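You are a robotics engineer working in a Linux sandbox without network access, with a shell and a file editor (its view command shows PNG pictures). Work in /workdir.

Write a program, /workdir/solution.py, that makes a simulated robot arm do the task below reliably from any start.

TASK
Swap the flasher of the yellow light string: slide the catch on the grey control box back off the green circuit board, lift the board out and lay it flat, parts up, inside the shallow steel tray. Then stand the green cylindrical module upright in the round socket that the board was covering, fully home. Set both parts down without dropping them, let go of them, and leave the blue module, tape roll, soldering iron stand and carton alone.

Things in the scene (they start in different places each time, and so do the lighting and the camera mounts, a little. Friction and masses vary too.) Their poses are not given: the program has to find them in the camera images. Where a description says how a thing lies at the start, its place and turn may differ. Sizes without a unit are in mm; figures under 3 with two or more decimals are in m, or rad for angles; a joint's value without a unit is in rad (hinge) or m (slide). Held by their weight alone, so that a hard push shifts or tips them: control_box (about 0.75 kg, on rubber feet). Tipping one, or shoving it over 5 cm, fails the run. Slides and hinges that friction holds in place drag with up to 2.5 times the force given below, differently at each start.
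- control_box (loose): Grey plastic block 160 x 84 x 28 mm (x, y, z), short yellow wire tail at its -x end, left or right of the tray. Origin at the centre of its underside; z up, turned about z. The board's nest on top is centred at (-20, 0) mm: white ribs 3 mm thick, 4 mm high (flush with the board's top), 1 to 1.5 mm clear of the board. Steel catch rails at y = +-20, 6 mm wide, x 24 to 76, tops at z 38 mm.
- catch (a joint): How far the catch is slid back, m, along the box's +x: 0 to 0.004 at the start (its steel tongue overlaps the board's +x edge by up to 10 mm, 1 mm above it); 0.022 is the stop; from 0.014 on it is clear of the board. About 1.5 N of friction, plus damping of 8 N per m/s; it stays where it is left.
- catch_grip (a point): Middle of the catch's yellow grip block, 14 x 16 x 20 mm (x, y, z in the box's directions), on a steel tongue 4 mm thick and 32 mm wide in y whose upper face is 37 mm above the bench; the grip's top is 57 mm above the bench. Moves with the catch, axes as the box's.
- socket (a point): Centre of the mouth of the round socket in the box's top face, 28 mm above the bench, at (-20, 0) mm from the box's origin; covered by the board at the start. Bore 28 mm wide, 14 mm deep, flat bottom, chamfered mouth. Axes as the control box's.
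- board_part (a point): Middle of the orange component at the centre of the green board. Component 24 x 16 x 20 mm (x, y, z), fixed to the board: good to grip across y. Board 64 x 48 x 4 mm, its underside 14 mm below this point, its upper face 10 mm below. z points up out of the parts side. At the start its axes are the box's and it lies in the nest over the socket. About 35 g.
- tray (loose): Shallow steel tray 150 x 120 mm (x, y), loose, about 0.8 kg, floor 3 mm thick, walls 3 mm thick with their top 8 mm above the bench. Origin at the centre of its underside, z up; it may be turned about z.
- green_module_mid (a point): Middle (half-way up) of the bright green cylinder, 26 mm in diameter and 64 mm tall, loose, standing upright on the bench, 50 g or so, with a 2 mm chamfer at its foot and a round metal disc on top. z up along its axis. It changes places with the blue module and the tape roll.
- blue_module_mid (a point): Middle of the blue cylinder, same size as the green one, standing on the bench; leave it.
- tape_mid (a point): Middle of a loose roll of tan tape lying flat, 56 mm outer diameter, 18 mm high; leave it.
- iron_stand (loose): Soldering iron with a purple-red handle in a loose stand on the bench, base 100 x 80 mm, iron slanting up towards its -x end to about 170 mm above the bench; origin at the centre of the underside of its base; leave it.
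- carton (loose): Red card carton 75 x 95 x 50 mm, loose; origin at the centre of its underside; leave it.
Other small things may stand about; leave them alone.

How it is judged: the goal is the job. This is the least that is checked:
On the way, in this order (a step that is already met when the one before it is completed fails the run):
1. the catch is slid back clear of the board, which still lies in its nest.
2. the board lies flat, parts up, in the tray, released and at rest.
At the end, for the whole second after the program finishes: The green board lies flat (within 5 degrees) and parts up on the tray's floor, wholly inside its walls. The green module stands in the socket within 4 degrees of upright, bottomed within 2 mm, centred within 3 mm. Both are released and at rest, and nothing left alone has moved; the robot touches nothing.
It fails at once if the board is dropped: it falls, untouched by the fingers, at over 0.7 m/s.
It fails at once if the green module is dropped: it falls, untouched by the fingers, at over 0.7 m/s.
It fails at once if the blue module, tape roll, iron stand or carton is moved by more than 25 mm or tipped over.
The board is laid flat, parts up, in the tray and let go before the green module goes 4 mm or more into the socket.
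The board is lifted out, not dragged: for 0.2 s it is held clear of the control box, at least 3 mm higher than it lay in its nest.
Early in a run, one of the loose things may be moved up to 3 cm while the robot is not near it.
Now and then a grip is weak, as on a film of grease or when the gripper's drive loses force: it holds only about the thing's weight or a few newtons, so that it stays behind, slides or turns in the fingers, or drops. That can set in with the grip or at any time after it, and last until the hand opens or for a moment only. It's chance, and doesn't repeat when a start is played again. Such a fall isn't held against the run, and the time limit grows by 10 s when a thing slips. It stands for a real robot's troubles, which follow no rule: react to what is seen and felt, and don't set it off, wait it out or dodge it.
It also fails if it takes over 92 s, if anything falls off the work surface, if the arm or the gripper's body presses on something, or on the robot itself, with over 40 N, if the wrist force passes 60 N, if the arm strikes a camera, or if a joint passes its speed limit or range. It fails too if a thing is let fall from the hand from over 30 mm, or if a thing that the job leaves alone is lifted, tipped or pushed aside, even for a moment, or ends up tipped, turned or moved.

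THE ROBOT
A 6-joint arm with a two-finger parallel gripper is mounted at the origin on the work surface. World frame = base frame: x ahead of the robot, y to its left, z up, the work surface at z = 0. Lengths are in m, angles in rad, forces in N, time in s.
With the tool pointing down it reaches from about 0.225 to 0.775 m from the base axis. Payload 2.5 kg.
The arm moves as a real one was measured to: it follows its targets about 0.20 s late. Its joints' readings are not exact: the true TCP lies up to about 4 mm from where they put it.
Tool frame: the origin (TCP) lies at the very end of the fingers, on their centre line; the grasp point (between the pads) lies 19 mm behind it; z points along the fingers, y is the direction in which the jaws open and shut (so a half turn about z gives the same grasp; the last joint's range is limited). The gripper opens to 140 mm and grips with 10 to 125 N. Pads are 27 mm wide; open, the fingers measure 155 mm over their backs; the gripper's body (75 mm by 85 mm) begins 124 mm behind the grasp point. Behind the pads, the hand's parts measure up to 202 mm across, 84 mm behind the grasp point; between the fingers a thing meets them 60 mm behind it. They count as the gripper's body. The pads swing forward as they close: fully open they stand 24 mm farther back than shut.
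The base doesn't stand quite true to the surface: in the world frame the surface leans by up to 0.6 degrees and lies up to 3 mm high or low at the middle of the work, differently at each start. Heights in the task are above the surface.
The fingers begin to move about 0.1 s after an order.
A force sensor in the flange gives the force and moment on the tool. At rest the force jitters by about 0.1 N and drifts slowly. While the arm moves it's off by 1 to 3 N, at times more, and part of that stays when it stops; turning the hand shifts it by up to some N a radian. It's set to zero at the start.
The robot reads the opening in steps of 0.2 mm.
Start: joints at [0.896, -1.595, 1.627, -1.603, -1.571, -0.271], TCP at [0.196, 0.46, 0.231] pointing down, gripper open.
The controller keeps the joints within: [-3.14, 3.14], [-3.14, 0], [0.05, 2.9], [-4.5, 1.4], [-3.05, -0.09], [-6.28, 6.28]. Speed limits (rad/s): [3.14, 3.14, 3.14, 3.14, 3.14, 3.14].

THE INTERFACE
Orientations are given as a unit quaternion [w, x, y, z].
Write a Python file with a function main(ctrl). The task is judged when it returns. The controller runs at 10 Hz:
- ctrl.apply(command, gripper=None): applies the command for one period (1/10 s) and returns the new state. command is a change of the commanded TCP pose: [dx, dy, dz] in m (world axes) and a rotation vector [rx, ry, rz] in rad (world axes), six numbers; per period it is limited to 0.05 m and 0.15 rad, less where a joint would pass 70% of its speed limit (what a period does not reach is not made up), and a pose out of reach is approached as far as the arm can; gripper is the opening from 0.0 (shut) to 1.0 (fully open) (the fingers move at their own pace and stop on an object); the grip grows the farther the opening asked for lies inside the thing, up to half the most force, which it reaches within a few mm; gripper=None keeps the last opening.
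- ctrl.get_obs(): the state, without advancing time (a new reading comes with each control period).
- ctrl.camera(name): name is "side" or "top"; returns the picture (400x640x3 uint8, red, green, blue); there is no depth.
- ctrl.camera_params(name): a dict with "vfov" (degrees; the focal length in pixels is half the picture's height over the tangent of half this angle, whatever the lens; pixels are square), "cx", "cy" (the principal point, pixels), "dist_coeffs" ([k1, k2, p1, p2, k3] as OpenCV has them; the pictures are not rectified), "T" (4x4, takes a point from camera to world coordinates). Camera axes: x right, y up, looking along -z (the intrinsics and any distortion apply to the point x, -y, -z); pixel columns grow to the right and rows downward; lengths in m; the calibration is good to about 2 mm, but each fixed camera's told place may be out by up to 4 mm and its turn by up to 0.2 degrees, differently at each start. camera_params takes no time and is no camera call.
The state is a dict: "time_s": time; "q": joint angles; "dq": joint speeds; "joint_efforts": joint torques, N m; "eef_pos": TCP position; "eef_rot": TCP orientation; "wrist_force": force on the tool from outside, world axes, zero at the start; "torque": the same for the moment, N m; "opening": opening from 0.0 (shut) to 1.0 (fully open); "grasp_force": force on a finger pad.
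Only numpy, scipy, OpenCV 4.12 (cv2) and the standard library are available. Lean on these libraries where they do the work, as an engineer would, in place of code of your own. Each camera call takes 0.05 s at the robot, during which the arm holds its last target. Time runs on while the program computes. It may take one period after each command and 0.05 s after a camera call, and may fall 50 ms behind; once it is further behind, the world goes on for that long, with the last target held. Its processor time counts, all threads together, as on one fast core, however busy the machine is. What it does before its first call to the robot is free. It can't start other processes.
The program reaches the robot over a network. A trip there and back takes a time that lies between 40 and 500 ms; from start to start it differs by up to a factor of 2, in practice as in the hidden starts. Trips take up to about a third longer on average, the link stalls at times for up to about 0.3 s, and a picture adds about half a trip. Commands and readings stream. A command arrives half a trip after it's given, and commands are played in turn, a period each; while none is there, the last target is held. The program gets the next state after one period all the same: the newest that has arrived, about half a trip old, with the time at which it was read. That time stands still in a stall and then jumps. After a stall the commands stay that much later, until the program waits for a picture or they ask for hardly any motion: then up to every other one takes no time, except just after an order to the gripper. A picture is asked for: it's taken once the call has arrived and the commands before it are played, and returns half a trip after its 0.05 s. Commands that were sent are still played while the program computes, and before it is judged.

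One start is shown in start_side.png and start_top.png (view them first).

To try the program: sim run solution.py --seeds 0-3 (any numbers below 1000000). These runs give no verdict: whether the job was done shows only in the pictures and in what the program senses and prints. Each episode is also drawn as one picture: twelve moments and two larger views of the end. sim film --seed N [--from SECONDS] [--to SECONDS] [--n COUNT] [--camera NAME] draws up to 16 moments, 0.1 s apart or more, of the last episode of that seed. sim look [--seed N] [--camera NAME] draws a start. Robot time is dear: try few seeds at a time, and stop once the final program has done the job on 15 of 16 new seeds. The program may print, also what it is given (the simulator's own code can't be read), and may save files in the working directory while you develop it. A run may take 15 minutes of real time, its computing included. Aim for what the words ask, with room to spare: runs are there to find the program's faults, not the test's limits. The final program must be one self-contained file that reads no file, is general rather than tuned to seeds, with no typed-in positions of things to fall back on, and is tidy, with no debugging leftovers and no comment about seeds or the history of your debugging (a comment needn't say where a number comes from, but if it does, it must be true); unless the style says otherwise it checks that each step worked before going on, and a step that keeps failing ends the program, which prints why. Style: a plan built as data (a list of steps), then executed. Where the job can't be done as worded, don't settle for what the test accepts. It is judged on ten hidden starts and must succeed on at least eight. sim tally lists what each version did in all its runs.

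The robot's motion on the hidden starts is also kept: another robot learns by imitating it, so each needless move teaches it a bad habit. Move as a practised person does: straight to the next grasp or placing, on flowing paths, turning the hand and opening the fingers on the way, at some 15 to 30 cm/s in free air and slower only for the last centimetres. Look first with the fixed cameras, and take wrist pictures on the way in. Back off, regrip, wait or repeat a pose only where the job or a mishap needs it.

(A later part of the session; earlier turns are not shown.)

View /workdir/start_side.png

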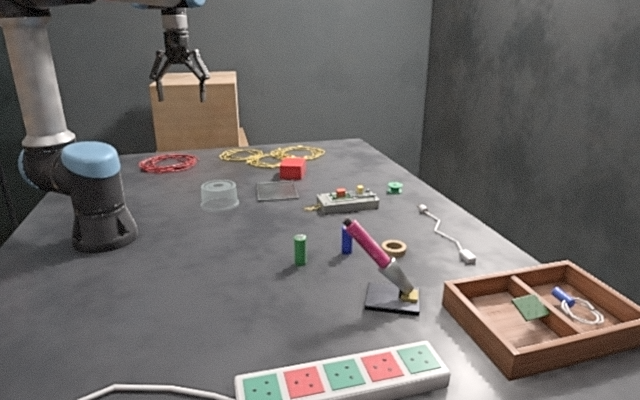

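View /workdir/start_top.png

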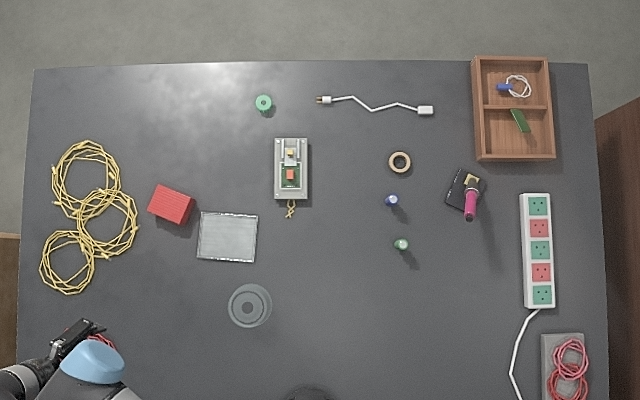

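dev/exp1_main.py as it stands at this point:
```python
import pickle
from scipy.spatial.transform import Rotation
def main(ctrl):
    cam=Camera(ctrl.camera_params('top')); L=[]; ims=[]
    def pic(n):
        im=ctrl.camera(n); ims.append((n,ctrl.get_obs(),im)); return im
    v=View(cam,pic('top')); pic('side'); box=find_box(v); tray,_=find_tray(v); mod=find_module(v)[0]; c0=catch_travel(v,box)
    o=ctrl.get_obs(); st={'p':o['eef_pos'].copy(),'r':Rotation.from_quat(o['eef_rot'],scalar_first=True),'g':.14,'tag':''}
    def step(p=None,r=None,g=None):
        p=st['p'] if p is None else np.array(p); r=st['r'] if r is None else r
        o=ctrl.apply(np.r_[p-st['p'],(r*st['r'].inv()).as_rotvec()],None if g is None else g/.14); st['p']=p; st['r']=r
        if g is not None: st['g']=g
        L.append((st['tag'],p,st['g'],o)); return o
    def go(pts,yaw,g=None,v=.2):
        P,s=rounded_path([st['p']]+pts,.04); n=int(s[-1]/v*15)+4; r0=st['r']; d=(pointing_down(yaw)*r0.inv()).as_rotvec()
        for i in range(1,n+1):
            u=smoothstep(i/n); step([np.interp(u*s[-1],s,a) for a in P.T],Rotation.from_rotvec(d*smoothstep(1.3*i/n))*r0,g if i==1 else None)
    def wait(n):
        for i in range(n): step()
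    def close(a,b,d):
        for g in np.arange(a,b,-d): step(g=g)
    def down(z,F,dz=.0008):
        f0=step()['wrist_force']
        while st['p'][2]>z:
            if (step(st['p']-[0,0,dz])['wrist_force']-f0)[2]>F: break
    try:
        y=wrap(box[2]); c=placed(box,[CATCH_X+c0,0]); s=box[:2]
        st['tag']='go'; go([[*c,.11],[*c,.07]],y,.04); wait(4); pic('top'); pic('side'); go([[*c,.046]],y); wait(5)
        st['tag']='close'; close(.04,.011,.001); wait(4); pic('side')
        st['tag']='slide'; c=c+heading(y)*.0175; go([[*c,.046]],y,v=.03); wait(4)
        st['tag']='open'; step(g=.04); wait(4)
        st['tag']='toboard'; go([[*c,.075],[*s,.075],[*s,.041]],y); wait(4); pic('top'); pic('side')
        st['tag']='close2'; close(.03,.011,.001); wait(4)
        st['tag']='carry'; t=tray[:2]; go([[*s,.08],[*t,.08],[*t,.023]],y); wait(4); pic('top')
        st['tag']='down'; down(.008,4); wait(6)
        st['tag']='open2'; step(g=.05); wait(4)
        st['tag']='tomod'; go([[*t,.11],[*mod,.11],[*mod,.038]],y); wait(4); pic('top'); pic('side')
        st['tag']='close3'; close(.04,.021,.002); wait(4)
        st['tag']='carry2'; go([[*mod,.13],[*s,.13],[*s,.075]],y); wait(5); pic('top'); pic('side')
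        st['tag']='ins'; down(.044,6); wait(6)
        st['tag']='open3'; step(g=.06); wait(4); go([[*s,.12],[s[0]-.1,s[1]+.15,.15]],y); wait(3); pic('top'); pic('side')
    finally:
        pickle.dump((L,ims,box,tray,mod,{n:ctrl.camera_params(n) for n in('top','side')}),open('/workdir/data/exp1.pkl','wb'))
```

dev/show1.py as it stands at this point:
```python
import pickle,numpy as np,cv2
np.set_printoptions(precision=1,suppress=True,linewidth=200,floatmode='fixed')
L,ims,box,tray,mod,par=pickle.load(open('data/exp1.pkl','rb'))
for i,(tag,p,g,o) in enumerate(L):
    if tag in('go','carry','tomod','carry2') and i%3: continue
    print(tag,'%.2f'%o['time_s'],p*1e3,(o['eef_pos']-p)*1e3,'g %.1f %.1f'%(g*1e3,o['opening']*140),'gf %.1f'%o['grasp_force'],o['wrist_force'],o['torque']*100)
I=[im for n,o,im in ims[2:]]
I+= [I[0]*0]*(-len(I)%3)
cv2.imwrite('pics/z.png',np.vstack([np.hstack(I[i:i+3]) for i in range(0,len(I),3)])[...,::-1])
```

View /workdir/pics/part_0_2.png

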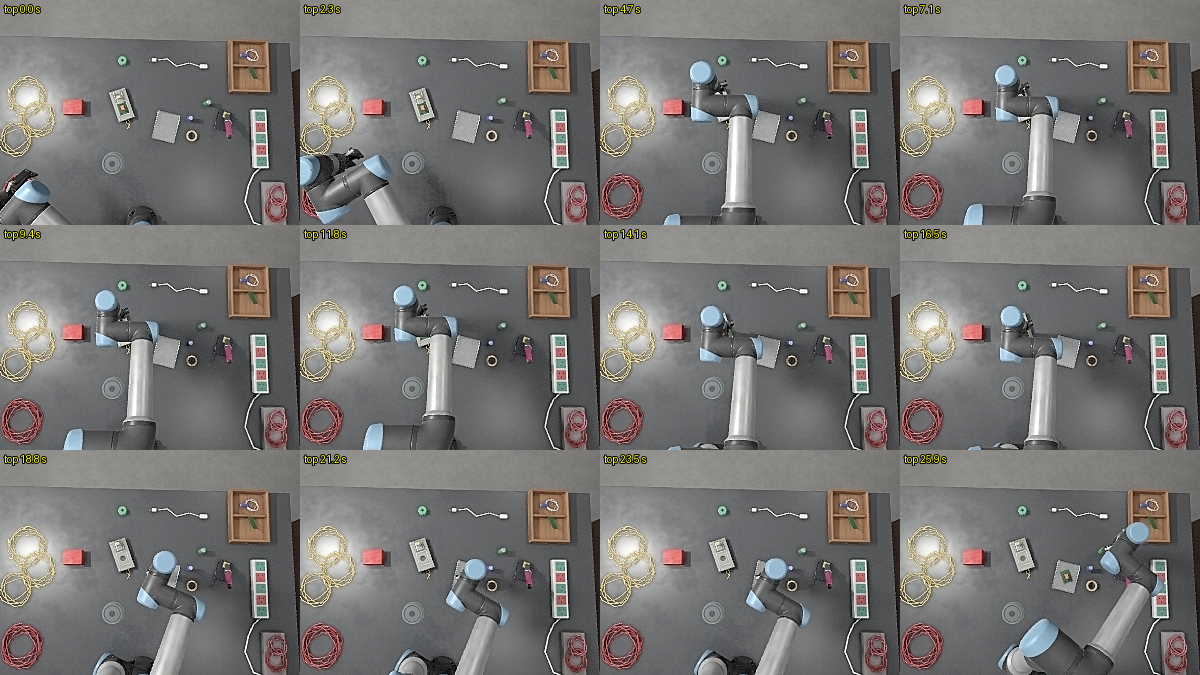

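```bash
cd /workdir; python3 - <<'E'
s=open('dev/exp1_main.py').read()
s=s.replace("L=[]; ims=[]","F=open('/workdir/data/exp1.pkl','wb',buffering=0)")
s=s.replace("ims.append((n,ctrl.get_obs(),im))","pickle.dump(('im',n,ctrl.get_obs(),im),F)").replace("L.append((st['tag'],p,st['g'],o))","pickle.dump((st['tag'],p,st['g'],o),F)")
s=s.replace("wait(4); pic('top'); pic('side')\n        st['tag']='close2'","wait(4); mod=find_module(View(cam,pic('top')))[0]; pic('side')\n        st['tag']='close2'")
s=s[:s.index("    finally")]+"    finally: pass\n"
open('dev/exp1_main.py','w').write(s)
s=open('dev/show1.py').read()
s=s.replace("L,ims,box,tray,mod,par=pickle.load(open('data/exp1.pkl','rb'))","""F=open('data/exp1.pkl','rb');A=[]
while F.peek(1): A.append(pickle.load(F))
L=[a for a in A if a[0]!='im']; ims=[a[1:] for a in A if a[0]=='im']""")
open('dev/show1.py','w').write(s)
E
cat dev/head.py dev/part_vision.py dev/part_arm.py dev/exp1_main.py > dev/exp1.py; sim run dev/exp1.py --seeds 2; python3 dev/show1.py
```

View /workdir/pics/z.png

```text
seed 2: ran (41.69 s, 0.11 s of it while the program computed)
  peaks (forces smoothed over 0.04 s; joint_speed as a share of its limit): {'wrist_N': 35.55, 'joint_speed': 0.14}
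seed 2 drawn, picture: /workdir/pics/film_6_2.png
1 run
go 0.56 [197.1 459.3 231.0] [-0.6  0.4  0.2] g 40.0 140.1 gf 0.0 [ 0.1 -0.2 -0.1] [-0.4  1.0 -0.1]
go 0.86 [205.7 452.6 228.6] [-7.3  5.6  2.1] g 40.0 82.2 gf 0.0 [ 0.1  0.1 -0.3] [2.2 0.8 0.0]
go 1.16 [223.5 438.9 223.5] [-14.8  11.5   4.2] g 40.0 40.0 gf 0.0 [-0.5 -0.2  0.3] [ 0.8  0.9 -0.6]
go 1.46 [249.1 419.1 216.2] [-21.3  16.7   6.1] g 40.0 40.0 gf 0.0 [ 0.2  0.1 -0.6] [ 1.7  0.3 -0.2]
go 1.76 [280.9 394.3 207.2] [-26.6  20.9   7.6] g 40.0 40.0 gf 0.0 [ 0.1 -1.0 -0.3] [ 1.1  1.2 -1.0]
go 2.05 [317.8 365.8 196.7] [-31.7  24.9   9.1] g 40.0 40.0 gf 0.0 [-0.3 -0.9  0.1] [ 1.0  0.9 -2.4]
go 2.36 [358.1 334.6 185.3] [-33.6  26.6   9.7] g 40.0 40.0 gf 0.0 [-0.8 -0.3 -0.1] [ 0.6  0.2 -1.1]
go 2.66 [400.5 301.7 173.2] [-35.4  28.0  10.1] g 40.0 40.0 gf 0.0 [-1.5 -0.4 -0.5] [ 0.9 -2.5 -1.0]
go 2.94 [443.7 268.2 160.9] [-38.4  30.4  11.1] g 40.0 40.0 gf 0.0 [-1.2 -0.7 -0.2] [ 1.2 -1.3 -2.8]
go 3.26 [486.1 235.3 148.9] [-35.5  28.1  10.2] g 40.0 40.0 gf 0.0 [-1.4 -1.3 -0.6] [ 0.7 -1.6 -2.6]
go 3.55 [526.5 204.1 137.4] [-34.9  27.6  10.1] g 40.0 40.0 gf 0.0 [-0.8 -0.8  0.1] [-0.3 -2.9 -2.1]
go 3.86 [563.3 175.5 126.9] [-30.9  24.3   8.9] g 40.0 40.0 gf 0.0 [-1.3 -1.5  0.8] [ 1.1 -4.0 -2.2]
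go 4.16 [595.2 150.8 117.8] [-26.7  21.0   7.8] g 40.0 40.0 gf 0.0 [-2.5 -0.9  0.3] [ 1.5 -3.4 -3.2]
go 4.45 [618.4 132.8 103.6] [-20.1  15.8  12.7] g 40.0 40.0 gf 0.0 [-1.3 -0.6  0.1] [-0.9 -4.6 -1.5]
go 4.73 [622.9 129.3  82.0] [-4.9  3.9 19.2] g 40.0 40.0 gf 0.0 [-0.5 -1.4  0.9] [-3.8 -8.1 -2.0]
go 5.06 [622.9 129.3  70.8] [-0.2  0.2 12.4] g 40.0 40.0 gf 0.0 [-1.4 -1.2  0.1] [ 0.2 -3.5 -2.6]
go 5.36 [622.9 129.3  70.0] [-0.1 -0.0  2.8] g 40.0 40.0 gf 0.0 [-1.5 -1.1  0.1] [-0.1 -3.5 -2.3]
go 5.94 [622.9 129.3  67.5] [ 0.0 -0.0  2.5] g 40.0 40.0 gf 0.0 [-1.6 -0.9  0.4] [-0.2 -2.9 -3.5]
go 6.23 [622.9 129.3  48.5] [ 0.1 -0.0 15.1] g 40.0 40.0 gf 0.0 [-1.1 -1.4  0.4] [ 1.0 -1.7 -2.6]
go 6.54 [622.9 129.3  46.0] [-0.1 -0.1  2.5] g 40.0 40.0 gf 0.0 [-1.0 -1.4 -0.0] [ 0.6 -2.7 -2.3]
go 6.84 [622.9 129.3  46.0] [-0.0 -0.0  0.1] g 40.0 40.0 gf 0.0 [-1.2 -1.1  0.2] [ 0.6 -1.4 -1.6]
close 6.94 [622.9 129.3  46.0] [ 0.0 -0.0  0.1] g 40.0 40.0 gf 0.0 [-1.2 -1.0  0.2] [ 1.2 -2.4 -2.6]
close 7.04 [622.9 129.3  46.0] [-0.0  0.0  0.0] g 39.0 40.0 gf 0.0 [-1.2 -1.5  0.0] [-0.1 -3.3 -3.7]
close 7.14 [622.9 129.3  46.0] [-0.0 -0.0  0.0] g 38.0 39.0 gf 0.0 [-1.1 -1.1  0.3] [-0.8 -3.3 -2.1]
close 7.23 [622.9 129.3  46.0] [-0.0  0.0  0.0] g 37.0 38.2 gf 0.0 [-1.2 -1.4  0.3] [-1.1 -3.2 -2.1]
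close 7.34 [622.9 129.3  46.0] [-0.0 -0.0  0.0] g 36.0 37.0 gf 0.0 [-1.6 -1.2  0.0] [-0.6 -2.5 -2.3]
close 7.44 [622.9 129.3  46.0] [-0.0 -0.0 -0.0] g 35.0 36.0 gf 0.0 [-1.3 -1.2  0.2] [-0.3 -1.8 -2.6]
close 7.54 [622.9 129.3  46.0] [-0.0 -0.0  0.0] g 34.0 35.0 gf 0.0 [-1.3 -1.2  0.0] [ 0.1 -2.8 -2.1]
close 7.64 [622.9 129.3  46.0] [-0.0 -0.0  0.0] g 33.0 34.0 gf 0.0 [-1.0 -1.2  0.1] [-0.6 -2.8 -2.1]
close 7.73 [622.9 129.3  46.0] [-0.0 -0.1 -0.0] g 32.0 33.2 gf 0.0 [-1.2 -1.2  0.2] [ 0.1 -2.1 -1.8]
close 7.84 [622.9 129.3  46.0] [ 0.0 -0.0  0.0] g 31.0 32.0 gf 0.0 [-1.6 -1.2  0.0] [-0.5 -2.3 -2.5]
close 7.94 [622.9 129.3  46.0] [-0.0 -0.0 -0.0] g 30.0 31.0 gf 0.0 [-1.1 -1.3  0.1] [-1.1 -2.7 -2.2]
close 8.04 [622.9 129.3  46.0] [-0.0  0.0  0.0] g 29.0 30.0 gf 0.0 [-1.2 -1.1  0.3] [ 1.3 -2.6 -1.3]
close 8.14 [622.9 129.3  46.0] [ 0.0 -0.0  0.0] g 28.0 29.1 gf 0.0 [-1.3 -1.1  0.2] [-0.4 -2.5 -2.4]
close 8.24 [622.9 129.3  46.0] [ 0.0 -0.0 -0.0] g 27.0 28.1 gf 0.0 [-1.3 -1.1  0.2] [ 0.3 -2.1 -2.1]
close 8.34 [622.9 129.3  46.0] [ 0.0 -0.0  0.0] g 26.0 27.1 gf 0.0 [-1.4 -1.2  0.2] [-0.4 -2.1 -2.5]
close 8.44 [622.9 129.3  46.0] [-0.0 -0.0 -0.0] g 25.0 26.1 gf 0.0 [-1.2 -1.4  0.2] [ 0.7 -3.2 -2.1]
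close 8.54 [622.9 129.3  46.0] [-0.0 -0.0 -0.0] g 24.0 25.1 gf 0.0 [-1.3 -1.1  0.2] [-0.1 -1.7 -2.8]
close 8.64 [622.9 129.3  46.0] [-0.0 -0.0 -0.0] g 23.0 24.1 gf 0.0 [-1.3 -1.5  0.2] [ 0.4 -1.7 -3.0]
close 8.74 [622.9 129.3  46.0] [ 0.0 -0.0  0.0] g 22.0 23.1 gf 0.0 [-1.2 -1.1  0.0] [ 0.1 -2.8 -2.1]
close 8.84 [622.9 129.3  46.0] [-0.0 -0.0 -0.0] g 21.0 22.1 gf 0.0 [-1.2 -1.2  0.4] [-0.2 -2.1 -2.5]
close 8.94 [622.9 129.3  46.0] [ 0.0 -0.0 -0.0] g 20.0 21.1 gf 0.0 [-1.3 -1.2  0.2] [-0.6 -1.2 -2.4]
close 9.04 [622.9 129.3  46.0] [-0.0 -0.0  0.0] g 19.0 20.1 gf 0.0 [-1.0 -1.4  0.2] [ 0.7 -1.1 -1.9]
close 9.14 [622.9 129.3  46.0] [-0.0 -0.0  0.0] g 18.0 19.1 gf 0.0 [-1.1 -1.2  0.1] [-0.7 -2.9 -1.6]
close 9.24 [622.9 129.3  46.0] [-0.0  0.0 -0.0] g 17.0 18.1 gf 0.4 [-1.4 -0.4  0.2] [26.0  5.6 -2.4]
close 9.33 [622.9 129.3  46.0] [-0.0  0.2  0.0] g 16.0 17.3 gf 1.5 [-2.5  1.8  0.9] [101.4  39.8  -2.8]
close 9.44 [622.9 129.3  46.0] [-0.1  0.5  0.0] g 15.0 16.1 gf 1.3 [-2.1  1.2  1.2] [84.5 32.3 -2.3]
close 9.54 [622.9 129.3  46.0] [-0.1  0.5  0.1] g 14.0 15.3 gf 9.8 [-2.9  1.6  1.9] [103.9  56.1  -3.7]
close 9.62 [622.9 129.3  46.0] [-0.1  0.5  0.1] g 13.0 15.1 gf 15.3 [-2.6  1.9  2.6] [107.9  47.3  -4.0]
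close 9.74 [622.9 129.3  46.0] [-0.1  0.5  0.1] g 12.0 14.1 gf 30.0 [-3.2  1.6  3.2] [102.6  72.7  -2.7]
close 9.84 [622.9 129.3  46.0] [-0.1  0.5  0.1] g 12.0 14.1 gf 30.3 [-3.2  1.5  3.0] [103.4  64.8  -3.5]
close 9.94 [622.9 129.3  46.0] [-0.1  0.5  0.2] g 12.0 13.5 gf 40.3 [-3.4  1.4  3.6] [103.6  73.1  -3.7]
close 10.04 [622.9 129.3  46.0] [-0.1  0.5  0.2] g 12.0 13.5 gf 40.3 [-3.5  1.8  3.5] [103.5  72.9  -3.5]
close 10.14 [622.9 129.3  46.0] [-0.1  0.5  0.2] g 12.0 13.5 gf 40.3 [-3.4  1.8  3.4] [102.4  72.3  -4.8]
slide 10.45 [623.2 129.5  46.0] [-0.4  0.4  0.1] g 12.0 13.5 gf 40.3 [-3.5  1.7  3.3] [103.4  73.4  -3.7]
slide 10.55 [624.1 129.8  46.0] [-1.3  0.1  0.2] g 12.0 13.5 gf 40.4 [-4.1  1.7  3.7] [98.3 98.5 -4.4]
slide 10.65 [625.5 130.3  46.0] [-2.5 -0.3  0.1] g 12.0 13.5 gf 40.4 [-5.4  1.4  4.5] [ 92.9 144.7  -5.4]
slide 10.74 [627.2 130.9  46.0] [-3.6 -0.7  0.1] g 12.0 13.5 gf 40.4 [-5.6  1.6  4.3] [ 95.5 146.2  -4.3]
slide 10.84 [629.1 131.6  46.0] [-4.4 -1.0  0.1] g 12.0 13.5 gf 40.4 [-5.8  1.1  4.3] [ 98.9 148.1  -5.8]
slide 10.95 [631.1 132.3  46.0] [-4.8 -1.1  0.1] g 12.0 13.5 gf 40.4 [-5.6  1.2  4.5] [ 97.5 150.4  -5.3]
slide 11.04 [633.2 133.1  46.0] [-5.3 -1.3  0.1] g 12.0 13.5 gf 40.4 [-5.7  1.5  4.7] [ 98.6 149.8  -5.8]
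slide 11.15 [635.1 133.8  46.0] [-5.1 -1.2  0.2] g 12.0 13.5 gf 40.4 [-5.8  1.7  4.4] [ 99.0 149.9  -6.2]
slide 11.24 [636.8 134.4  46.0] [-5.0 -1.2  0.2] g 12.0 13.5 gf 40.4 [-6.0  1.4  5.1] [ 99.2 150.5  -6.6]
slide 11.35 [638.1 134.9  46.0] [-4.3 -0.9  0.2] g 12.0 13.5 gf 40.4 [-5.9  1.4  5.0] [100.0 151.2  -6.3]
slide 11.44 [639.0 135.2  46.0] [-3.6 -0.7  0.2] g 12.0 13.5 gf 40.4 [-6.0  1.2  5.0] [101.6 149.4  -7.7]
slide 11.55 [639.3 135.3  46.0] [-2.4 -0.2  0.2] g 12.0 13.5 gf 40.4 [-5.8  1.6  5.3] [102.1 149.1  -6.3]
slide 11.63 [639.3 135.3  46.0] [-1.5  0.1  0.2] g 12.0 13.5 gf 40.5 [-5.9  1.8  4.9] [101.9 148.3  -5.7]
slide 11.75 [639.3 135.3  46.0] [-0.7  0.4  0.2] g 12.0 13.5 gf 40.5 [-5.4  1.5  5.3] [101.6 146.4  -5.4]
slide 11.85 [639.3 135.3  46.0] [-0.4  0.5  0.2] g 12.0 13.5 gf 40.5 [-5.4  1.5  5.5] [100.1 146.3  -5.9]
slide 11.95 [639.3 135.3  46.0] [-0.3  0.5  0.2] g 12.0 13.5 gf 40.5 [-5.5  1.4  5.6] [ 99.6 146.2  -5.9]
open 12.05 [639.3 135.3  46.0] [-0.3  0.5  0.2] g 40.0 13.5 gf 40.5 [-5.4  1.4  5.4] [ 99.0 144.6  -5.9]
open 12.14 [639.3 135.3  46.0] [-0.3  0.5  0.2] g 40.0 17.5 gf 0.0 [-0.9 -1.6 -0.4] [-8.7 -9.3 -2.8]
open 12.25 [639.3 135.3  46.0] [-0.0  0.0  0.0] g 40.0 39.6 gf 0.0 [-1.2 -1.3  0.1] [-0.5 -1.8 -1.4]
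open 12.34 [639.3 135.3  46.0] [-0.0 -0.0  0.0] g 40.0 40.0 gf 0.0 [-1.3 -1.3 -0.1] [ 0.3 -2.3 -1.6]
open 12.45 [639.3 135.3  46.0] [-0.0 -0.0  0.0] g 40.0 40.0 gf 0.0 [-1.3 -1.3 -0.1] [ 0.1 -1.7 -2.7]
toboard 12.55 [639.3 135.3  48.0] [-0.0 -0.0 -2.0] g 40.0 40.0 gf 0.0 [-1.3 -1.5 -0.1] [ 0.6 -2.0 -1.3]
toboard 12.65 [639.3 135.3  53.7] [-0.1 -0.0 -7.4] g 40.0 40.0 gf 0.0 [-1.4 -1.4 -0.0] [ 0.2 -1.8 -2.7]
toboard 12.74 [639.2 135.3  62.3] [  0.1   0.0 -14.6] g 40.0 40.0 gf 0.0 [-1.2 -1.1 -0.3] [ 0.4 -1.6 -1.9]
toboard 12.85 [632.8 132.9  70.3] [  6.4   2.4 -18.1] g 40.0 40.0 gf 0.0 [-1.5 -0.8 -0.1] [ 0.7 -2.6 -2.7]
toboard 12.95 [621.5 128.8  73.8] [ 16.8   6.1 -15.0] g 40.0 40.0 gf 0.0 [-0.5 -1.4 -0.3] [ 2.8 -8.7 -2.0]
toboard 13.04 [608.8 124.2  74.9] [25.5  9.3 -9.8] g 40.0 40.0 gf 0.0 [-0.5 -0.8  0.1] [ 4.4 -9.8 -1.7]
toboard 13.15 [595.8 119.4  74.7] [29.7 10.7 -4.0] g 40.0 40.0 gf 0.0 [-0.3 -1.1  0.5] [ 2.6 -7.8 -2.7]
toboard 13.25 [583.2 114.8  72.7] [31.3 11.2  0.6] g 40.0 40.0 gf 0.0 [-1.0 -0.3  0.7] [ 0.1 -4.3 -2.1]
toboard 13.35 [572.7 111.0  67.2] [29.7 10.6  6.9] g 40.0 40.0 gf 0.0 [-1.0 -1.2 -0.6] [ 1.1 -2.3 -2.5]
toboard 13.45 [569.1 109.6  57.3] [21.2  7.5 15.5] g 40.0 40.0 gf 0.0 [-1.7 -1.2  0.4] [ 0.5 -0.6 -2.6]
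toboard 13.55 [569.1 109.6  48.7] [11.1  3.8 19.8] g 40.0 40.0 gf 0.0 [-1.8 -1.2  0.3] [-2.0  4.2 -2.2]
toboard 13.65 [569.1 109.6  43.0] [ 4.8  1.6 18.2] g 40.0 40.0 gf 0.0 [-1.3 -1.4  0.5] [-2.2  5.1 -0.7]
toboard 13.75 [569.1 109.6  41.0] [ 1.8  0.5 12.5] g 40.0 40.0 gf 0.0 [-1.4 -1.4 -0.2] [-0.8  1.3 -1.7]
toboard 13.85 [569.1 109.6  41.0] [0.6 0.2 6.2] g 40.0 40.0 gf 0.0 [-1.3 -1.8 -0.2] [ 0.4 -1.2 -3.3]
toboard 13.94 [569.1 109.6  41.0] [0.2 0.1 2.8] g 40.0 40.0 gf 0.0 [-1.1 -1.1 -0.3] [-0.5 -2.0 -1.7]
toboard 14.04 [569.1 109.6  41.0] [0.0 0.0 1.0] g 40.0 40.0 gf 0.0 [-1.3 -1.0 -0.2] [-0.5 -3.3 -2.0]
toboard 14.14 [569.1 109.6  41.0] [-0.0  0.0  0.3] g 40.0 40.0 gf 0.0 [-1.1 -1.0  0.3] [ 0.2 -1.8 -2.2]
close2 14.53 [569.1 109.6  41.0] [ 0.0 -0.0  0.0] g 30.0 40.0 gf 0.0 [-1.2 -1.0 -0.1] [ 0.7 -3.5 -1.7]
close2 14.63 [569.1 109.6  41.0] [-0.0 -0.0  0.0] g 29.0 34.0 gf 0.0 [-1.1 -1.2  0.2] [ 0.9 -1.6 -2.0]
close2 14.73 [569.1 109.6  41.0] [-0.0 -0.0  0.0] g 28.0 29.1 gf 0.0 [-1.3 -1.1  0.2] [ 1.0 -1.9 -2.3]
close2 14.83 [569.1 109.6  41.0] [ 0.0 -0.0  0.0] g 27.0 28.1 gf 0.0 [-1.2 -1.1  0.1] [-0.3 -2.2 -2.5]
close2 14.93 [569.1 109.6  41.0] [ 0.0 -0.0  0.0] g 26.0 27.1 gf 0.0 [-0.9 -1.0 -0.1] [ 0.3 -2.2 -3.2]
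close2 15.03 [569.1 109.6  41.0] [ 0.0 -0.0  0.0] g 25.0 26.1 gf 0.0 [-1.1 -1.2  0.2] [-0.5 -1.9 -0.9]
close2 15.12 [569.1 109.6  41.0] [-0.0 -0.0 -0.0] g 24.0 25.3 gf 0.0 [-1.1 -1.1  0.1] [-0.7 -2.2 -2.1]
close2 15.23 [569.1 109.6  41.0] [-0.0 -0.0 -0.0] g 23.0 24.1 gf 0.0 [-1.1 -1.2  0.1] [-0.6 -1.9 -1.9]
close2 15.33 [569.1 109.6  41.0] [ 0.0 -0.0  0.0] g 22.0 23.1 gf 0.0 [-1.3 -1.0  0.2] [-0.1 -3.4 -1.9]
close2 15.43 [569.1 109.6  41.0] [-0.0 -0.0 -0.0] g 21.0 22.1 gf 0.0 [-1.2 -1.1  0.2] [ 0.8 -1.8 -2.6]
close2 15.53 [569.1 109.6  41.0] [ 0.0 -0.0  0.0] g 20.0 21.1 gf 0.0 [-1.1 -1.1  0.2] [ 0.1 -2.9 -1.3]
close2 15.63 [569.1 109.6  41.0] [-0.0 -0.0 -0.0] g 19.0 20.1 gf 0.0 [-1.3 -0.9  0.2] [-0.7 -1.3 -1.6]
close2 15.72 [569.1 109.6  41.0] [-0.0 -0.0  0.0] g 18.0 19.3 gf 0.0 [-1.1 -1.3  0.2] [ 0.3 -2.3 -2.7]
close2 15.83 [569.1 109.6  41.0] [-0.0  0.0  0.0] g 17.0 18.1 gf 0.0 [-1.1 -1.2  0.2] [-0.6 -2.5 -2.6]
close2 15.93 [569.1 109.6  41.0] [-0.0 -0.0 -0.0] g 16.0 17.1 gf 0.1 [-1.3 -0.8  0.3] [ 5.0 -1.2 -2.9]
close2 16.03 [569.1 109.6  41.0] [-0.0 -0.0 -0.0] g 15.0 16.1 gf 0.1 [-1.2 -1.1  0.3] [ 2.1 -2.9 -2.0]
close2 16.13 [569.1 109.6  41.0] [ 0.1 -0.0  0.1] g 14.0 15.3 gf 10.1 [-1.4 -1.1  1.3] [ 3.8  8.6 -1.1]
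close2 16.23 [569.1 109.6  41.0] [ 0.1 -0.0  0.1] g 13.0 14.7 gf 20.6 [-1.5 -1.2  2.2] [ 3.6 14.7 -2.4]
close2 16.33 [569.1 109.6  41.0] [ 0.1 -0.0  0.2] g 12.0 14.1 gf 30.9 [-1.7 -1.0  2.6] [ 4.1 18.5 -2.3]
close2 16.43 [569.1 109.6  41.0] [0.1 0.0 0.2] g 12.0 13.5 gf 40.7 [-1.6 -1.1  3.2] [ 3.3 22.1 -1.6]
close2 16.53 [569.1 109.6  41.0] [0.1 0.0 0.2] g 12.0 14.5 gf 26.6 [-1.2 -0.9  0.9] [ 6.3 -2.4 -1.5]
close2 16.62 [569.1 109.6  41.0] [ 0.1 -0.0  0.1] g 12.0 14.7 gf 21.7 [-1.3 -0.9  1.6] [ 4.5 -1.8 -2.2]
close2 16.73 [569.1 109.6  41.0] [ 0.1 -0.0  0.2] g 12.0 14.7 gf 21.5 [-1.0 -1.1  1.7] [ 5.0 -1.1 -1.9]
carry 16.79 [569.1 109.6  45.9] [ 0.1 -0.0 -4.8] g 12.0 14.7 gf 21.5 [-1.0 -1.1  1.6] [ 4.8  0.2 -2.2]
carry 17.19 [568.2 107.4  69.0] [  0.8   2.3 -24.5] g 12.0 14.7 gf 21.3 [-1.5 -1.3 -1.0] [ 1.2 -2.0 -2.2]
carry 17.53 [555.0  74.6  80.0] [ 12.6  31.3 -13.7] g 12.0 14.7 gf 21.3 [-0.8 -0.2 -0.4] [ 9.5 -6.1 -2.5]
carry 17.83 [537.2  30.2  80.0] [19.1 46.7 -1.2] g 12.0 14.7 gf 21.3 [-0.8 -0.5 -0.3] [ 3.9 -4.9 -2.1]
carry 18.12 [517.8 -18.1  80.0] [22.3 54.5 -0.0] g 12.0 14.7 gf 21.3 [-0.6 -0.6 -0.6] [ 2.0 -3.9 -2.1]
carry 18.43 [498.7 -65.7  80.0] [21.2 51.7  0.0] g 12.0 14.7 gf 21.3 [-0.9 -0.7  0.1] [-0.3 -1.5 -3.1]
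carry 18.73 [ 482.4 -106.3   72.6] [18.4 44.9  7.4] g 12.0 14.7 gf 21.3 [-0.7 -0.6 -0.6] [-1.3 -1.8 -1.9]
carry 18.97 [ 478.8 -115.3   41.7] [ 8.9 21.0 34.3] g 12.0 14.7 gf 21.3 [-1.3 -0.9 -0.3] [-7.3  0.7 -1.1]
carry 19.33 [ 478.8 -115.3   24.3] [ 0.4  0.8 20.6] g 12.0 14.7 gf 21.3 [-1.4 -1.5 -0.6] [-1.5 -2.2 -3.3]
carry 19.62 [ 478.8 -115.3   23.0] [-0.0  0.0  3.8] g 12.0 14.7 gf 21.3 [-1.5 -1.5 -0.9] [-0.8 -2.1 -2.8]
down 20.16 [ 478.8 -115.3   23.0] [-0.0  0.0 -0.0] g 12.0 14.7 gf 21.3 [-1.2 -1.2 -0.5] [ 0.2 -1.8 -2.3]
down 20.26 [ 478.8 -115.3   22.2] [-0.0  0.0  0.8] g 12.0 14.7 gf 21.3 [-1.3 -1.4 -0.2] [-0.2 -1.4 -2.3]
down 20.36 [ 478.8 -115.3   21.4] [-0.1 -0.0  1.4] g 12.0 14.7 gf 21.3 [-1.4 -1.3 -0.3] [-0.6 -3.2 -1.6]
down 20.46 [ 478.8 -115.3   20.6] [-0.0 -0.0  1.8] g 12.0 14.7 gf 21.3 [-1.3 -1.1 -0.3] [-0.4 -2.4 -2.3]
down 20.56 [ 478.8 -115.3   19.8] [-0.0 -0.0  1.9] g 12.0 14.7 gf 21.3 [-1.1 -1.2 -0.3] [-0.5 -2.0 -1.6]
down 20.66 [ 478.8 -115.3   19.0] [-0.0  0.0  2.0] g 12.0 14.7 gf 21.3 [-1.1 -1.2 -0.4] [-0.6 -1.8 -2.9]
down 20.76 [ 478.8 -115.3   18.2] [-0.0 -0.0  2.0] g 12.0 14.7 gf 21.3 [-1.4 -1.1 -0.2] [-1.7 -3.3 -2.4]
down 20.86 [ 478.8 -115.3   17.4] [-0.0  0.0  2.0] g 12.0 14.7 gf 21.3 [-1.5 -1.5 -0.5] [ 0.3 -2.4 -2.2]
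down 20.96 [ 478.8 -115.3   16.6] [-0.1  0.0  2.0] g 12.0 14.7 gf 21.3 [-1.1 -1.4 -0.2] [-1.4 -2.4 -2.6]
down 21.06 [ 478.8 -115.3   15.8] [-0.1  0.0  2.0] g 12.0 14.7 gf 21.3 [-1.2 -0.7 -0.3] [-0.7 -3.8 -1.8]
down 21.14 [ 478.8 -115.3   15.0] [-0.0 -0.0  2.1] g 12.0 14.7 gf 21.3 [-1.3 -0.9 -0.6] [-1.4 -2.8 -2.2]
down 21.26 [ 478.8 -115.3   14.2] [-0.0 -0.0  2.0] g 12.0 14.7 gf 21.3 [-1.5 -1.0 -0.3] [-0.1 -3.4 -2.8]
down 21.36 [ 478.8 -115.3   13.4] [-0.1  0.0  2.0] g 12.0 14.7 gf 21.3 [-1.5 -1.1 -0.1] [ 0.0 -2.6 -2.7]
down 21.46 [ 478.8 -115.3   12.6] [-0.0  0.0  2.0] g 12.0 14.7 gf 21.3 [-1.3 -1.2 -0.3] [-0.7 -2.8 -2.8]
down 21.55 [ 478.8 -115.3   11.8] [-0.0 -0.0  2.1] g 12.0 14.7 gf 21.3 [-1.2 -1.2 -0.3] [-0.3 -3.1 -3.3]
down 21.66 [ 478.8 -115.3   11.0] [ 0.1 -0.0  2.1] g 12.0 14.7 gf 21.8 [-1.5 -0.8  2.9] [21.1  8.5 -2.1]
down 21.76 [ 478.8 -115.3   10.2] [ 0.1 -0.0  2.2] g 12.0 14.7 gf 22.2 [-1.3 -0.5  2.8] [22.5  5.8 -4.3]
down 21.86 [ 478.8 -115.3    9.4] [ 0.1 -0.0  2.2] g 12.0 14.7 gf 22.6 [-1.3 -0.8  2.9] [25.4  6.1 -3.4]
down 21.94 [ 478.8 -115.3    8.6] [ 0.1 -0.0  2.3] g 12.0 14.7 gf 23.0 [-1.4 -1.0  2.9] [25.7  5.3 -3.4]
down 22.06 [ 478.8 -115.3    7.8] [ 0.1 -0.0  2.2] g 12.0 14.7 gf 23.5 [-1.1 -1.0  2.6] [27.0  5.7 -2.9]
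down 22.15 [ 478.8 -115.3    7.8] [ 0.1 -0.0  1.5] g 12.0 14.7 gf 23.9 [-1.5 -0.6  3.2] [27.2  6.4 -3.3]
down 22.26 [ 478.8 -115.3    7.8] [ 0.1 -0.0  0.7] g 12.0 14.9 gf 22.4 [-1.3 -0.8  2.8] [23.6  3.8 -2.9]
down 22.36 [ 478.8 -115.3    7.8] [ 0.1 -0.0  0.3] g 12.0 14.9 gf 21.5 [-1.4 -0.8  2.7] [21.1  4.2 -3.9]
down 22.46 [ 478.8 -115.3    7.8] [0.1 0.0 0.2] g 12.0 14.9 gf 21.7 [-1.7 -0.8  3.5] [26.6 11.1 -2.4]
down 22.56 [ 478.8 -115.3    7.8] [ 0.1 -0.0  0.2] g 12.0 14.9 gf 21.6 [-1.8 -0.7  3.6] [26.5 15.1 -2.6]
down 22.66 [ 478.8 -115.3    7.8] [ 0.2 -0.1  0.2] g 12.0 14.9 gf 21.5 [-1.7 -0.7  3.7] [27.1 17.6 -1.8]
open2 22.76 [ 478.8 -115.3    7.8] [ 0.1 -0.0  0.2] g 50.0 14.9 gf 21.5 [-1.9 -0.8  4.0] [27.6 19.2 -1.8]
open2 22.86 [ 478.8 -115.3    7.8] [ 0.1 -0.0  0.1] g 50.0 20.9 gf 0.0 [-1.3 -1.3  0.1] [-1.6 -2.0 -2.8]
open2 22.96 [ 478.8 -115.3    7.8] [-0.0 -0.0 -0.0] g 50.0 45.6 gf 0.0 [-1.5 -1.3  0.1] [-0.4 -2.3 -2.2]
open2 23.06 [ 478.8 -115.3    7.8] [-0.0 -0.0 -0.0] g 50.0 49.9 gf 0.0 [-1.4 -1.5  0.3] [-0.8 -1.9 -2.1]
open2 23.16 [ 478.8 -115.3    7.8] [ 0.0 -0.0  0.0] g 50.0 49.9 gf 0.0 [-1.3 -1.3  0.3] [-0.9 -2.9 -3.2]
tomod 23.46 [ 478.8 -115.3   17.6] [-0.1  0.0 -8.6] g 50.0 49.9 gf 0.0 [-1.4 -1.4  0.1] [-0.9 -2.5 -2.2]
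tomod 23.76 [ 478.8 -115.3   44.1] [ -0.1   0.0 -22.2] g 50.0 49.9 gf 0.0 [-1.4 -0.9 -0.3] [-0.3 -3.5 -3.4]
tomod 24.06 [ 479.6 -116.4   83.4] [ -0.7   1.0 -32.9] g 50.0 49.9 gf 0.0 [-1.3 -1.6 -0.3] [-0.3 -1.6 -3.2]
tomod 24.35 [ 500.7 -144.7  109.9] [-17.8  24.4 -21.6] g 50.0 49.9 gf 0.0 [-2.2 -1.2  0.3] [ 6.5  3.0 -2.5]
tomod 24.65 [ 532.1 -187.1  110.0] [-27.3  37.2  -1.5] g 50.0 49.9 gf 0.0 [-1.1 -1.5 -0.1] [ 1.6 -1.4 -2.3]
tomod 24.96 [ 564.0 -230.1  110.0] [-27.4  37.4   0.3] g 50.0 49.9 gf 0.0 [-1.2 -0.3 -0.4] [-1.0 -2.7 -2.6]
tomod 25.26 [ 593.9 -270.3  109.7] [-27.0  36.6   0.5] g 50.0 49.9 gf 0.0 [-0.5 -2.1 -0.7] [-13.4 -11.1  -2.0]
tomod 25.55 [ 612.8 -295.9   86.1] [-23.5  32.0  23.5] g 50.0 49.9 gf 0.0 [-1.6 -1.1  0.2] [-0.7 -3.5 -3.0]
tomod 25.85 [ 613.7 -297.0   54.9] [-4.0  5.4 36.0] g 50.0 49.9 gf 0.0 [-1.2 -1.7  0.4] [-6.7 -6.4 -3.1]
tomod 26.16 [ 613.7 -297.0   39.1] [-0.2  0.2 20.4] g 50.0 49.9 gf 0.0 [-1.6 -1.4 -0.3] [-0.6 -2.3 -2.5]
tomod 26.37 [ 613.7 -297.0   38.0] [-0.0  0.0  7.3] g 50.0 49.9 gf 0.0 [-1.5 -1.3 -0.5] [-0.0 -3.2 -3.1]
close3 27.07 [ 613.7 -297.0   38.0] [-0.0 -0.0 -0.0] g 40.0 49.9 gf 0.0 [-1.7 -1.7  0.2] [-1.6 -2.7 -2.1]
close3 27.18 [ 613.7 -297.0   38.0] [ 0.0 -0.0  0.0] g 38.0 42.2 gf 0.0 [-1.5 -1.7  0.1] [-0.2 -2.5 -3.5]
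close3 27.27 [ 613.7 -297.0   38.0] [-0.0 -0.0  0.0] g 36.0 38.2 gf 0.0 [-1.6 -1.8  0.3] [-0.5 -3.0 -2.2]
close3 27.38 [ 613.7 -297.0   38.0] [-0.0 -0.0 -0.0] g 34.0 36.0 gf 0.0 [-1.7 -1.9  0.2] [ 0.3 -4.2 -2.6]
close3 27.48 [ 613.7 -297.0   38.0] [-0.0  0.0  0.0] g 32.0 34.0 gf 0.0 [-1.5 -1.6  0.2] [-1.0 -3.6 -3.2]
close3 27.57 [ 613.7 -297.0   38.0] [-0.0 -0.0  0.0] g 30.0 32.0 gf 0.0 [-1.6 -1.9  0.3] [ 0.1 -2.6 -2.1]
close3 27.68 [ 613.7 -297.0   38.0] [-0.0  0.0 -0.0] g 28.0 30.0 gf 0.0 [-1.4 -1.9  0.4] [-1.2 -2.2 -3.1]
close3 27.77 [ 613.7 -297.0   38.0] [-0.0 -0.0 -0.0] g 26.0 28.1 gf 0.0 [-1.6 -1.8  0.3] [-3.7 -3.9 -3.8]
close3 27.88 [ 613.7 -297.0   38.0] [-0.0 -0.0  0.0] g 24.0 26.1 gf 0.1 [-1.6 -1.5  0.3] [ 6.2 -1.4 -3.6]
close3 27.97 [ 613.7 -297.0   38.0] [ 0.1 -0.1  0.1] g 22.0 24.7 gf 18.5 [-1.1 -1.4  0.7] [-0.4 -7.2 -3.5]
close3 28.07 [ 613.7 -297.0   38.0] [ 0.2 -0.1  0.3] g 22.0 23.7 gf 40.9 [-1.5 -1.6  3.1] [ 0.6  3.0 -3.1]
close3 28.18 [ 613.7 -297.0   38.0] [ 0.1 -0.1  0.3] g 22.0 23.5 gf 41.5 [-1.3 -1.5  2.3] [ 1.1  0.8 -2.4]
close3 28.27 [ 613.7 -297.0   38.0] [ 0.1 -0.2  0.3] g 22.0 23.5 gf 41.5 [-1.6 -1.6  2.3] [ 1.3  2.2 -2.4]
close3 28.36 [ 613.7 -297.0   38.0] [ 0.1 -0.1  0.3] g 22.0 23.5 gf 41.5 [-1.6 -1.4  2.2] [ 0.2  0.9 -3.8]
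carry2 28.57 [ 613.7 -297.0   41.3] [ 0.1 -0.1 -3.1] g 22.0 23.5 gf 41.4 [-1.3 -1.8  1.5] [-7.7 -8.4 -2.1]
carry2 28.88 [ 613.7 -297.0   57.8] [ -0.1   0.0 -15.1] g 22.0 23.5 gf 41.4 [-1.1 -0.9 -1.0] [-0.7 -2.8 -1.8]
carry2 29.18 [ 613.7 -297.0   86.1] [ -0.0  -0.0 -26.4] g 22.0 23.5 gf 41.4 [-1.4 -1.4 -0.8] [-1.0 -1.4 -3.2]
carry2 29.47 [ 612.4 -285.9  121.1] [  1.3 -10.9 -33.7] g 22.0 23.5 gf 41.4 [-0.5 -2.0 -0.9] [-3.6 -3.1 -1.4]
carry2 29.77 [ 607.7 -242.6  130.0] [  4.5 -39.9 -10.5] g 22.0 23.5 gf 41.4 [-1.7 -1.9 -0.3] [-7.6 -3.9 -2.4]
carry2 30.07 [ 602.1 -192.0  130.0] [  5.7 -49.0  -0.6] g 22.0 23.5 gf 41.4 [-0.6 -1.7 -1.1] [-1.6 -2.9 -3.0]
carry2 30.38 [ 596.2 -138.2  130.0] [  5.9 -50.9  -0.0] g 22.0 23.5 gf 41.4 [-1.3 -2.2 -1.0] [-1.0 -3.4 -3.2]
carry2 30.63 [590.2 -83.3 130.0] [  6.9 -59.7  -0.0] g 22.0 23.5 gf 41.4 [-1.8 -1.7 -0.6] [-0.8 -2.1 -2.5]
carry2 30.98 [584.3 -29.4 130.0] [  6.8 -60.3   0.1] g 22.0 23.5 gf 41.4 [-1.6 -1.4 -0.4] [ 2.5 -3.6 -3.5]
carry2 31.27 [578.8  21.2 130.0] [  8.3 -73.7  -0.0] g 22.0 23.5 gf 41.4 [-0.7 -1.5 -1.0] [-3.0 -2.6 -2.7]
carry2 31.57 [573.8  66.5 130.0] [  7.6 -66.5  -0.0] g 22.0 23.5 gf 41.4 [-1.4 -2.4 -1.0] [ 2.9 -2.7 -2.9]
carry2 31.88 [569.9 102.3 121.0] [  6.3 -54.7   8.9] g 22.0 23.5 gf 41.4 [-1.9 -1.6 -1.1] [ 1.9 -1.5 -2.3]
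carry2 32.16 [569.1 109.6  94.8] [  2.8 -23.6  32.1] g 22.0 23.5 gf 41.4 [-1.4 -0.8 -0.1] [ 3.2 -2.3 -2.5]
carry2 32.48 [569.1 109.6  78.3] [ 0.3 -2.1 27.0] g 22.0 23.5 gf 41.4 [-1.5 -1.0 -0.2] [ 4.5 -2.6 -3.3]
carry2 32.77 [569.1 109.6  75.0] [-0.0 -0.1  9.6] g 22.0 23.5 gf 41.4 [-1.2 -1.3 -0.2] [ 0.4 -3.0 -2.6]
carry2 33.08 [569.1 109.6  75.0] [-0.1 -0.0  0.9] g 22.0 23.5 gf 41.4 [-1.3 -1.4 -0.2] [ 0.4 -2.7 -1.7]
ins 33.62 [569.1 109.6  75.0] [-0.0 -0.0 -0.0] g 22.0 23.5 gf 41.4 [-1.5 -1.5 -0.5] [ 0.7 -4.0 -3.2]
ins 33.73 [569.1 109.6  74.2] [-0.1 -0.0  0.7] g 22.0 23.5 gf 41.4 [-1.6 -1.4 -0.3] [ 0.5 -3.6 -3.4]
ins 33.82 [569.1 109.6  73.4] [-0.0 -0.0  1.5] g 22.0 23.5 gf 41.4 [-1.5 -1.3 -0.4] [-0.9 -3.2 -2.1]
ins 33.92 [569.1 109.6  72.6] [-0.0  0.0  1.8] g 22.0 23.5 gf 41.4 [-1.7 -1.3 -0.5] [ 0.3 -2.4 -2.7]
ins 34.02 [569.1 109.6  71.8] [-0.1 -0.0  1.9] g 22.0 23.5 gf 41.4 [-1.2 -1.5 -0.4] [ 0.5 -2.3 -2.3]
ins 34.12 [569.1 109.6  71.0] [-0.0 -0.0  2.0] g 22.0 23.5 gf 41.4 [-1.2 -1.3 -0.1] [ 0.1 -2.5 -1.9]
ins 34.23 [569.1 109.6  70.2] [-0.0 -0.0  2.0] g 22.0 23.5 gf 41.4 [-1.3 -1.2 -0.5] [-0.2 -1.7 -3.1]
ins 34.33 [569.1 109.6  69.4] [-0.0 -0.0  2.0] g 22.0 23.5 gf 41.4 [-1.2 -1.2 -0.3] [-0.1 -2.7 -2.5]
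ins 34.42 [569.1 109.6  68.6] [-0.1 -0.0  1.9] g 22.0 23.5 gf 41.4 [-1.4 -1.3 -0.1] [ 0.7 -2.8 -1.7]
ins 34.47 [569.1 109.6  67.8] [-0.0 -0.0  2.4] g 22.0 23.5 gf 41.4 [-1.0 -1.2 -0.5] [ 0.1 -2.6 -2.3]
ins 34.62 [569.1 109.6  67.0] [-0.1 -0.0  2.0] g 22.0 23.5 gf 41.4 [-1.4 -1.0 -0.4] [ 1.4 -2.3 -1.9]
ins 34.73 [569.1 109.6  66.2] [-0.1 -0.0  2.0] g 22.0 23.5 gf 41.4 [-1.0 -1.3 -0.3] [ 0.6 -2.8 -2.1]
ins 34.83 [569.1 109.6  65.4] [-0.0 -0.0  2.1] g 22.0 23.5 gf 41.4 [-1.2 -1.3 -0.5] [ 1.5 -3.1 -2.7]
ins 34.92 [569.1 109.6  64.6] [-0.0 -0.0  2.2] g 22.0 23.5 gf 41.4 [-1.5 -1.3 -0.5] [ 0.8 -2.4 -2.9]
ins 35.02 [569.1 109.6  63.8] [-0.0  0.0  2.1] g 22.0 23.5 gf 41.4 [-1.7 -1.2 -0.6] [-0.2 -2.5 -3.4]
ins 35.12 [569.1 109.6  63.0] [-0.0 -0.0  2.1] g 22.0 23.5 gf 41.4 [-1.5 -1.2 -0.8] [ 0.3 -1.5 -1.6]
ins 35.23 [569.1 109.6  62.2] [-0.1 -0.0  2.1] g 22.0 23.5 gf 41.4 [-1.1 -1.1 -0.3] [ 0.9 -1.5 -2.0]
ins 35.33 [569.1 109.6  61.4] [-0.1 -0.0  2.1] g 22.0 23.5 gf 41.4 [-1.2 -1.1 -0.5] [-0.6 -3.3 -0.6]
ins 35.42 [569.1 109.6  60.6] [-0.1 -0.0  2.1] g 22.0 23.5 gf 41.4 [-1.4 -1.3 -0.4] [ 0.5 -3.6 -1.6]
ins 35.52 [569.1 109.6  59.8] [-0.0 -0.0  2.1] g 22.0 23.5 gf 41.4 [-1.5 -1.0 -0.3] [ 0.8 -2.8 -1.9]
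ins 35.62 [569.1 109.6  59.0] [-0.1 -0.0  2.1] g 22.0 23.5 gf 41.4 [-1.2 -1.1 -0.5] [ 0.4 -2.8 -1.8]
ins 35.71 [569.1 109.6  58.2] [-0.0 -0.0  2.3] g 22.0 23.5 gf 41.4 [-1.1 -1.2 -0.4] [ 0.5 -2.2 -2.9]
ins 35.83 [569.1 109.6  57.4] [-0.0 -0.0  2.1] g 22.0 23.5 gf 41.4 [-1.0 -1.2 -0.1] [-0.4 -2.7 -1.8]
ins 35.92 [569.1 109.6  56.6] [-0.0 -0.0  2.1] g 22.0 23.5 gf 41.4 [-1.1 -1.3 -0.4] [ 0.9 -3.0 -1.8]
ins 36.02 [569.1 109.6  55.8] [-0.1 -0.0  2.1] g 22.0 23.5 gf 41.4 [-1.1 -0.9 -0.0] [ 0.0 -3.2 -2.0]
ins 36.12 [569.1 109.6  55.0] [-0.1 -0.0  2.2] g 22.0 23.5 gf 41.4 [-1.4 -0.9 -0.2] [ 1.1 -2.5 -2.7]
ins 36.23 [569.1 109.6  54.2] [-0.1 -0.0  2.1] g 22.0 23.5 gf 41.4 [-1.5 -1.2 -0.5] [ 0.9 -3.3 -3.3]
ins 36.33 [569.1 109.6  53.4] [-0.1 -0.0  2.1] g 22.0 23.5 gf 41.4 [-1.6 -0.9 -0.3] [ 0.1 -2.8 -2.4]
ins 36.42 [569.1 109.6  52.6] [-0.0 -0.0  2.1] g 22.0 23.5 gf 41.8 [-2.4 -1.2  5.0] [ 3.8 30.1 -2.6]
ins 36.52 [569.1 109.6  51.8] [ 0.4 -0.0  2.8] g 22.0 23.5 gf 42.5 [-4.1 -1.2 13.2] [ 6.2 98.7 -2.7]
ins 36.62 [569.1 109.6  51.8] [0.7 0.0 2.6] g 22.0 23.5 gf 43.3 [-6.8 -1.2 22.5] [ 14.7 198.7  -3.7]
ins 36.72 [569.1 109.6  51.8] [0.9 0.0 2.5] g 22.0 23.5 gf 44.0 [-9.1 -0.8 29.7] [ 19.6 289.9  -4.3]
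ins 36.82 [569.1 109.6  51.8] [1.1 0.1 2.5] g 22.0 23.5 gf 44.3 [-10.2  -0.7  32.9] [ 21.2 335.2  -4.2]
ins 36.92 [569.1 109.6  51.8] [1.1 0.1 2.5] g 22.0 23.5 gf 44.4 [-10.7  -0.8  34.1] [ 21.8 353.2  -4.6]
ins 37.02 [569.1 109.6  51.8] [1.1 0.1 2.5] g 22.0 23.5 gf 44.4 [-10.8  -0.7  34.5] [ 21.7 359.3  -4.5]
ins 37.12 [569.1 109.6  51.8] [1.1 0.1 2.5] g 22.0 23.5 gf 44.4 [-10.7  -0.8  34.5] [ 22.4 353.1  -4.5]
open3 37.23 [569.1 109.6  51.8] [1.1 0.1 2.5] g 60.0 23.5 gf 44.4 [-10.6  -0.8  34.6] [ 21.6 353.7  -4.7]
open3 37.33 [569.1 109.6  51.8] [1.1 0.1 2.4] g 60.0 25.9 gf 4.2 [-4.0 -0.8  9.7] [12.4 81.3 -3.2]
open3 37.42 [569.1 109.6  51.8] [ 0.1 -0.0  0.3] g 60.0 50.1 gf 0.0 [-1.5 -0.9 -0.1] [ 0.4 -1.5 -2.1]
open3 37.52 [569.1 109.6  51.8] [-0.0  0.0  0.0] g 60.0 59.9 gf 0.0 [-1.1 -1.2  0.2] [-0.7 -2.7 -2.9]
open3 37.59 [569.1 109.6  51.8] [ 0.0 -0.0  0.0] g 60.0 59.9 gf 0.0 [-1.3 -1.2  0.2] [-0.1 -2.0 -2.6]
open3 37.59 [569.1 109.6  53.4] [ 0.0 -0.0 -1.5] g 60.0 59.9 gf 0.0 [-1.3 -1.2  0.2] [-0.1 -2.0 -2.6]
open3 37.83 [569.1 109.6  57.9] [ 0.0 -0.0 -6.1] g 60.0 59.9 gf 0.0 [-1.1 -1.0  0.2] [-0.4 -1.8 -2.9]
open3 37.92 [569.1 109.6  65.1] [ -0.1  -0.0 -13.2] g 60.0 59.9 gf 0.0 [-1.2 -1.5  0.2] [ 0.1 -2.1 -2.4]
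open3 38.02 [569.1 109.6  74.6] [ -0.1  -0.0 -22.1] g 60.0 59.9 gf 0.0 [-1.2 -1.2  0.1] [ 0.7 -2.3 -2.4]
open3 38.12 [569.1 109.7  86.1] [ -0.1  -0.0 -31.0] g 60.0 59.9 gf 0.0 [-1.2 -1.5 -0.7] [ 0.6 -1.8 -2.0]
open3 38.23 [568.1 111.1  99.1] [  0.9  -1.5 -39.2] g 60.0 59.9 gf 0.0 [-1.5 -1.3 -0.2] [ 0.5 -3.2 -3.1]
open3 38.32 [564.2 116.9 111.9] [  4.8  -7.3 -45.5] g 60.0 59.9 gf 0.0 [-2.0 -1.1 -0.3] [ 0.3 -2.7 -2.7]
open3 38.42 [557.3 127.4 121.1] [ 11.8 -17.7 -44.6] g 60.0 59.9 gf 0.0 [-1.1 -1.8 -0.4] [-1.2 -3.2 -1.9]
open3 38.52 [548.6 140.4 126.1] [ 20.1 -29.9 -38.2] g 60.0 59.9 gf 0.0 [-0.9 -1.3 -0.6] [-4.7 -5.4 -2.3]
open3 38.62 [539.3 154.3 128.9] [ 27.4 -40.8 -28.9] g 60.0 59.9 gf 0.0 [-0.3 -1.9 -0.4] [-6.8 -8.0 -1.3]
open3 38.73 [530.0 168.3 131.7] [ 32.4 -48.1 -20.8] g 60.0 59.9 gf 0.0 [-1.5 -1.9  0.1] [-6.6 -7.2 -3.1]
open3 38.83 [520.7 182.2 134.5] [ 35.1 -52.1 -15.3] g 60.0 59.9 gf 0.0 [-1.3 -1.8 -0.4] [-4.0 -5.7 -2.4]
open3 38.92 [511.7 195.8 137.2] [ 36.7 -54.4 -12.9] g 60.0 59.9 gf 0.0 [-1.1 -1.8  0.2] [-0.7 -2.6 -2.3]
open3 39.02 [503.1 208.7 139.8] [ 36.4 -54.0 -11.6] g 60.0 59.9 gf 0.0 [-1.3 -1.8  0.3] [-0.3 -2.7 -2.6]
open3 39.12 [495.1 220.7 142.2] [ 34.6 -51.2 -10.5] g 60.0 59.9 gf 0.0 [-0.7 -1.1 -0.4] [ 1.2 -2.1 -1.4]
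open3 39.22 [487.8 231.5 144.4] [ 33.5 -49.5 -10.0] g 60.0 59.9 gf 0.0 [-1.4 -1.3 -0.1] [ 1.6 -1.4 -2.0]
open3 39.33 [481.5 241.0 146.3] [ 30.1 -44.5  -8.9] g 60.0 59.9 gf 0.0 [-1.1 -1.8 -0.2] [ 3.0 -1.3 -3.5]
open3 39.42 [476.3 248.8 147.8] [ 26.8 -39.7  -8.0] g 60.0 59.9 gf 0.0 [-0.7 -1.1 -0.2] [ 2.4 -0.8 -1.2]
open3 39.52 [472.4 254.6 149.0] [ 23.5 -34.8  -6.9] g 60.0 59.9 gf 0.0 [-1.4 -1.0 -0.0] [ 4.1  0.4 -2.4]
open3 39.62 [469.9 258.4 149.7] [ 18.3 -27.0  -5.3] g 60.0 59.9 gf 0.0 [-1.4 -1.3 -0.0] [ 4.0 -0.3 -1.7]
open3 39.72 [469.1 259.6 150.0] [ 13.4 -19.8  -3.9] g 60.0 59.9 gf 0.0 [-1.4 -1.4 -0.4] [ 4.8  0.6 -2.3]
open3 39.83 [469.1 259.6 150.0] [  8.0 -11.7  -2.3] g 60.0 59.9 gf 0.0 [-1.5 -0.8 -0.2] [ 4.6  0.9 -2.4]
open3 39.92 [469.1 259.6 150.0] [ 4.2 -6.1 -1.2] g 60.0 59.9 gf 0.0 [-1.7 -1.1  0.2] [ 5.9  1.5 -3.0]
open3 40.02 [469.1 259.6 150.0] [ 1.8 -2.7 -0.5] g 60.0 59.9 gf 0.0 [-1.7 -1.3  0.2] [ 5.8  0.6 -3.0]
```

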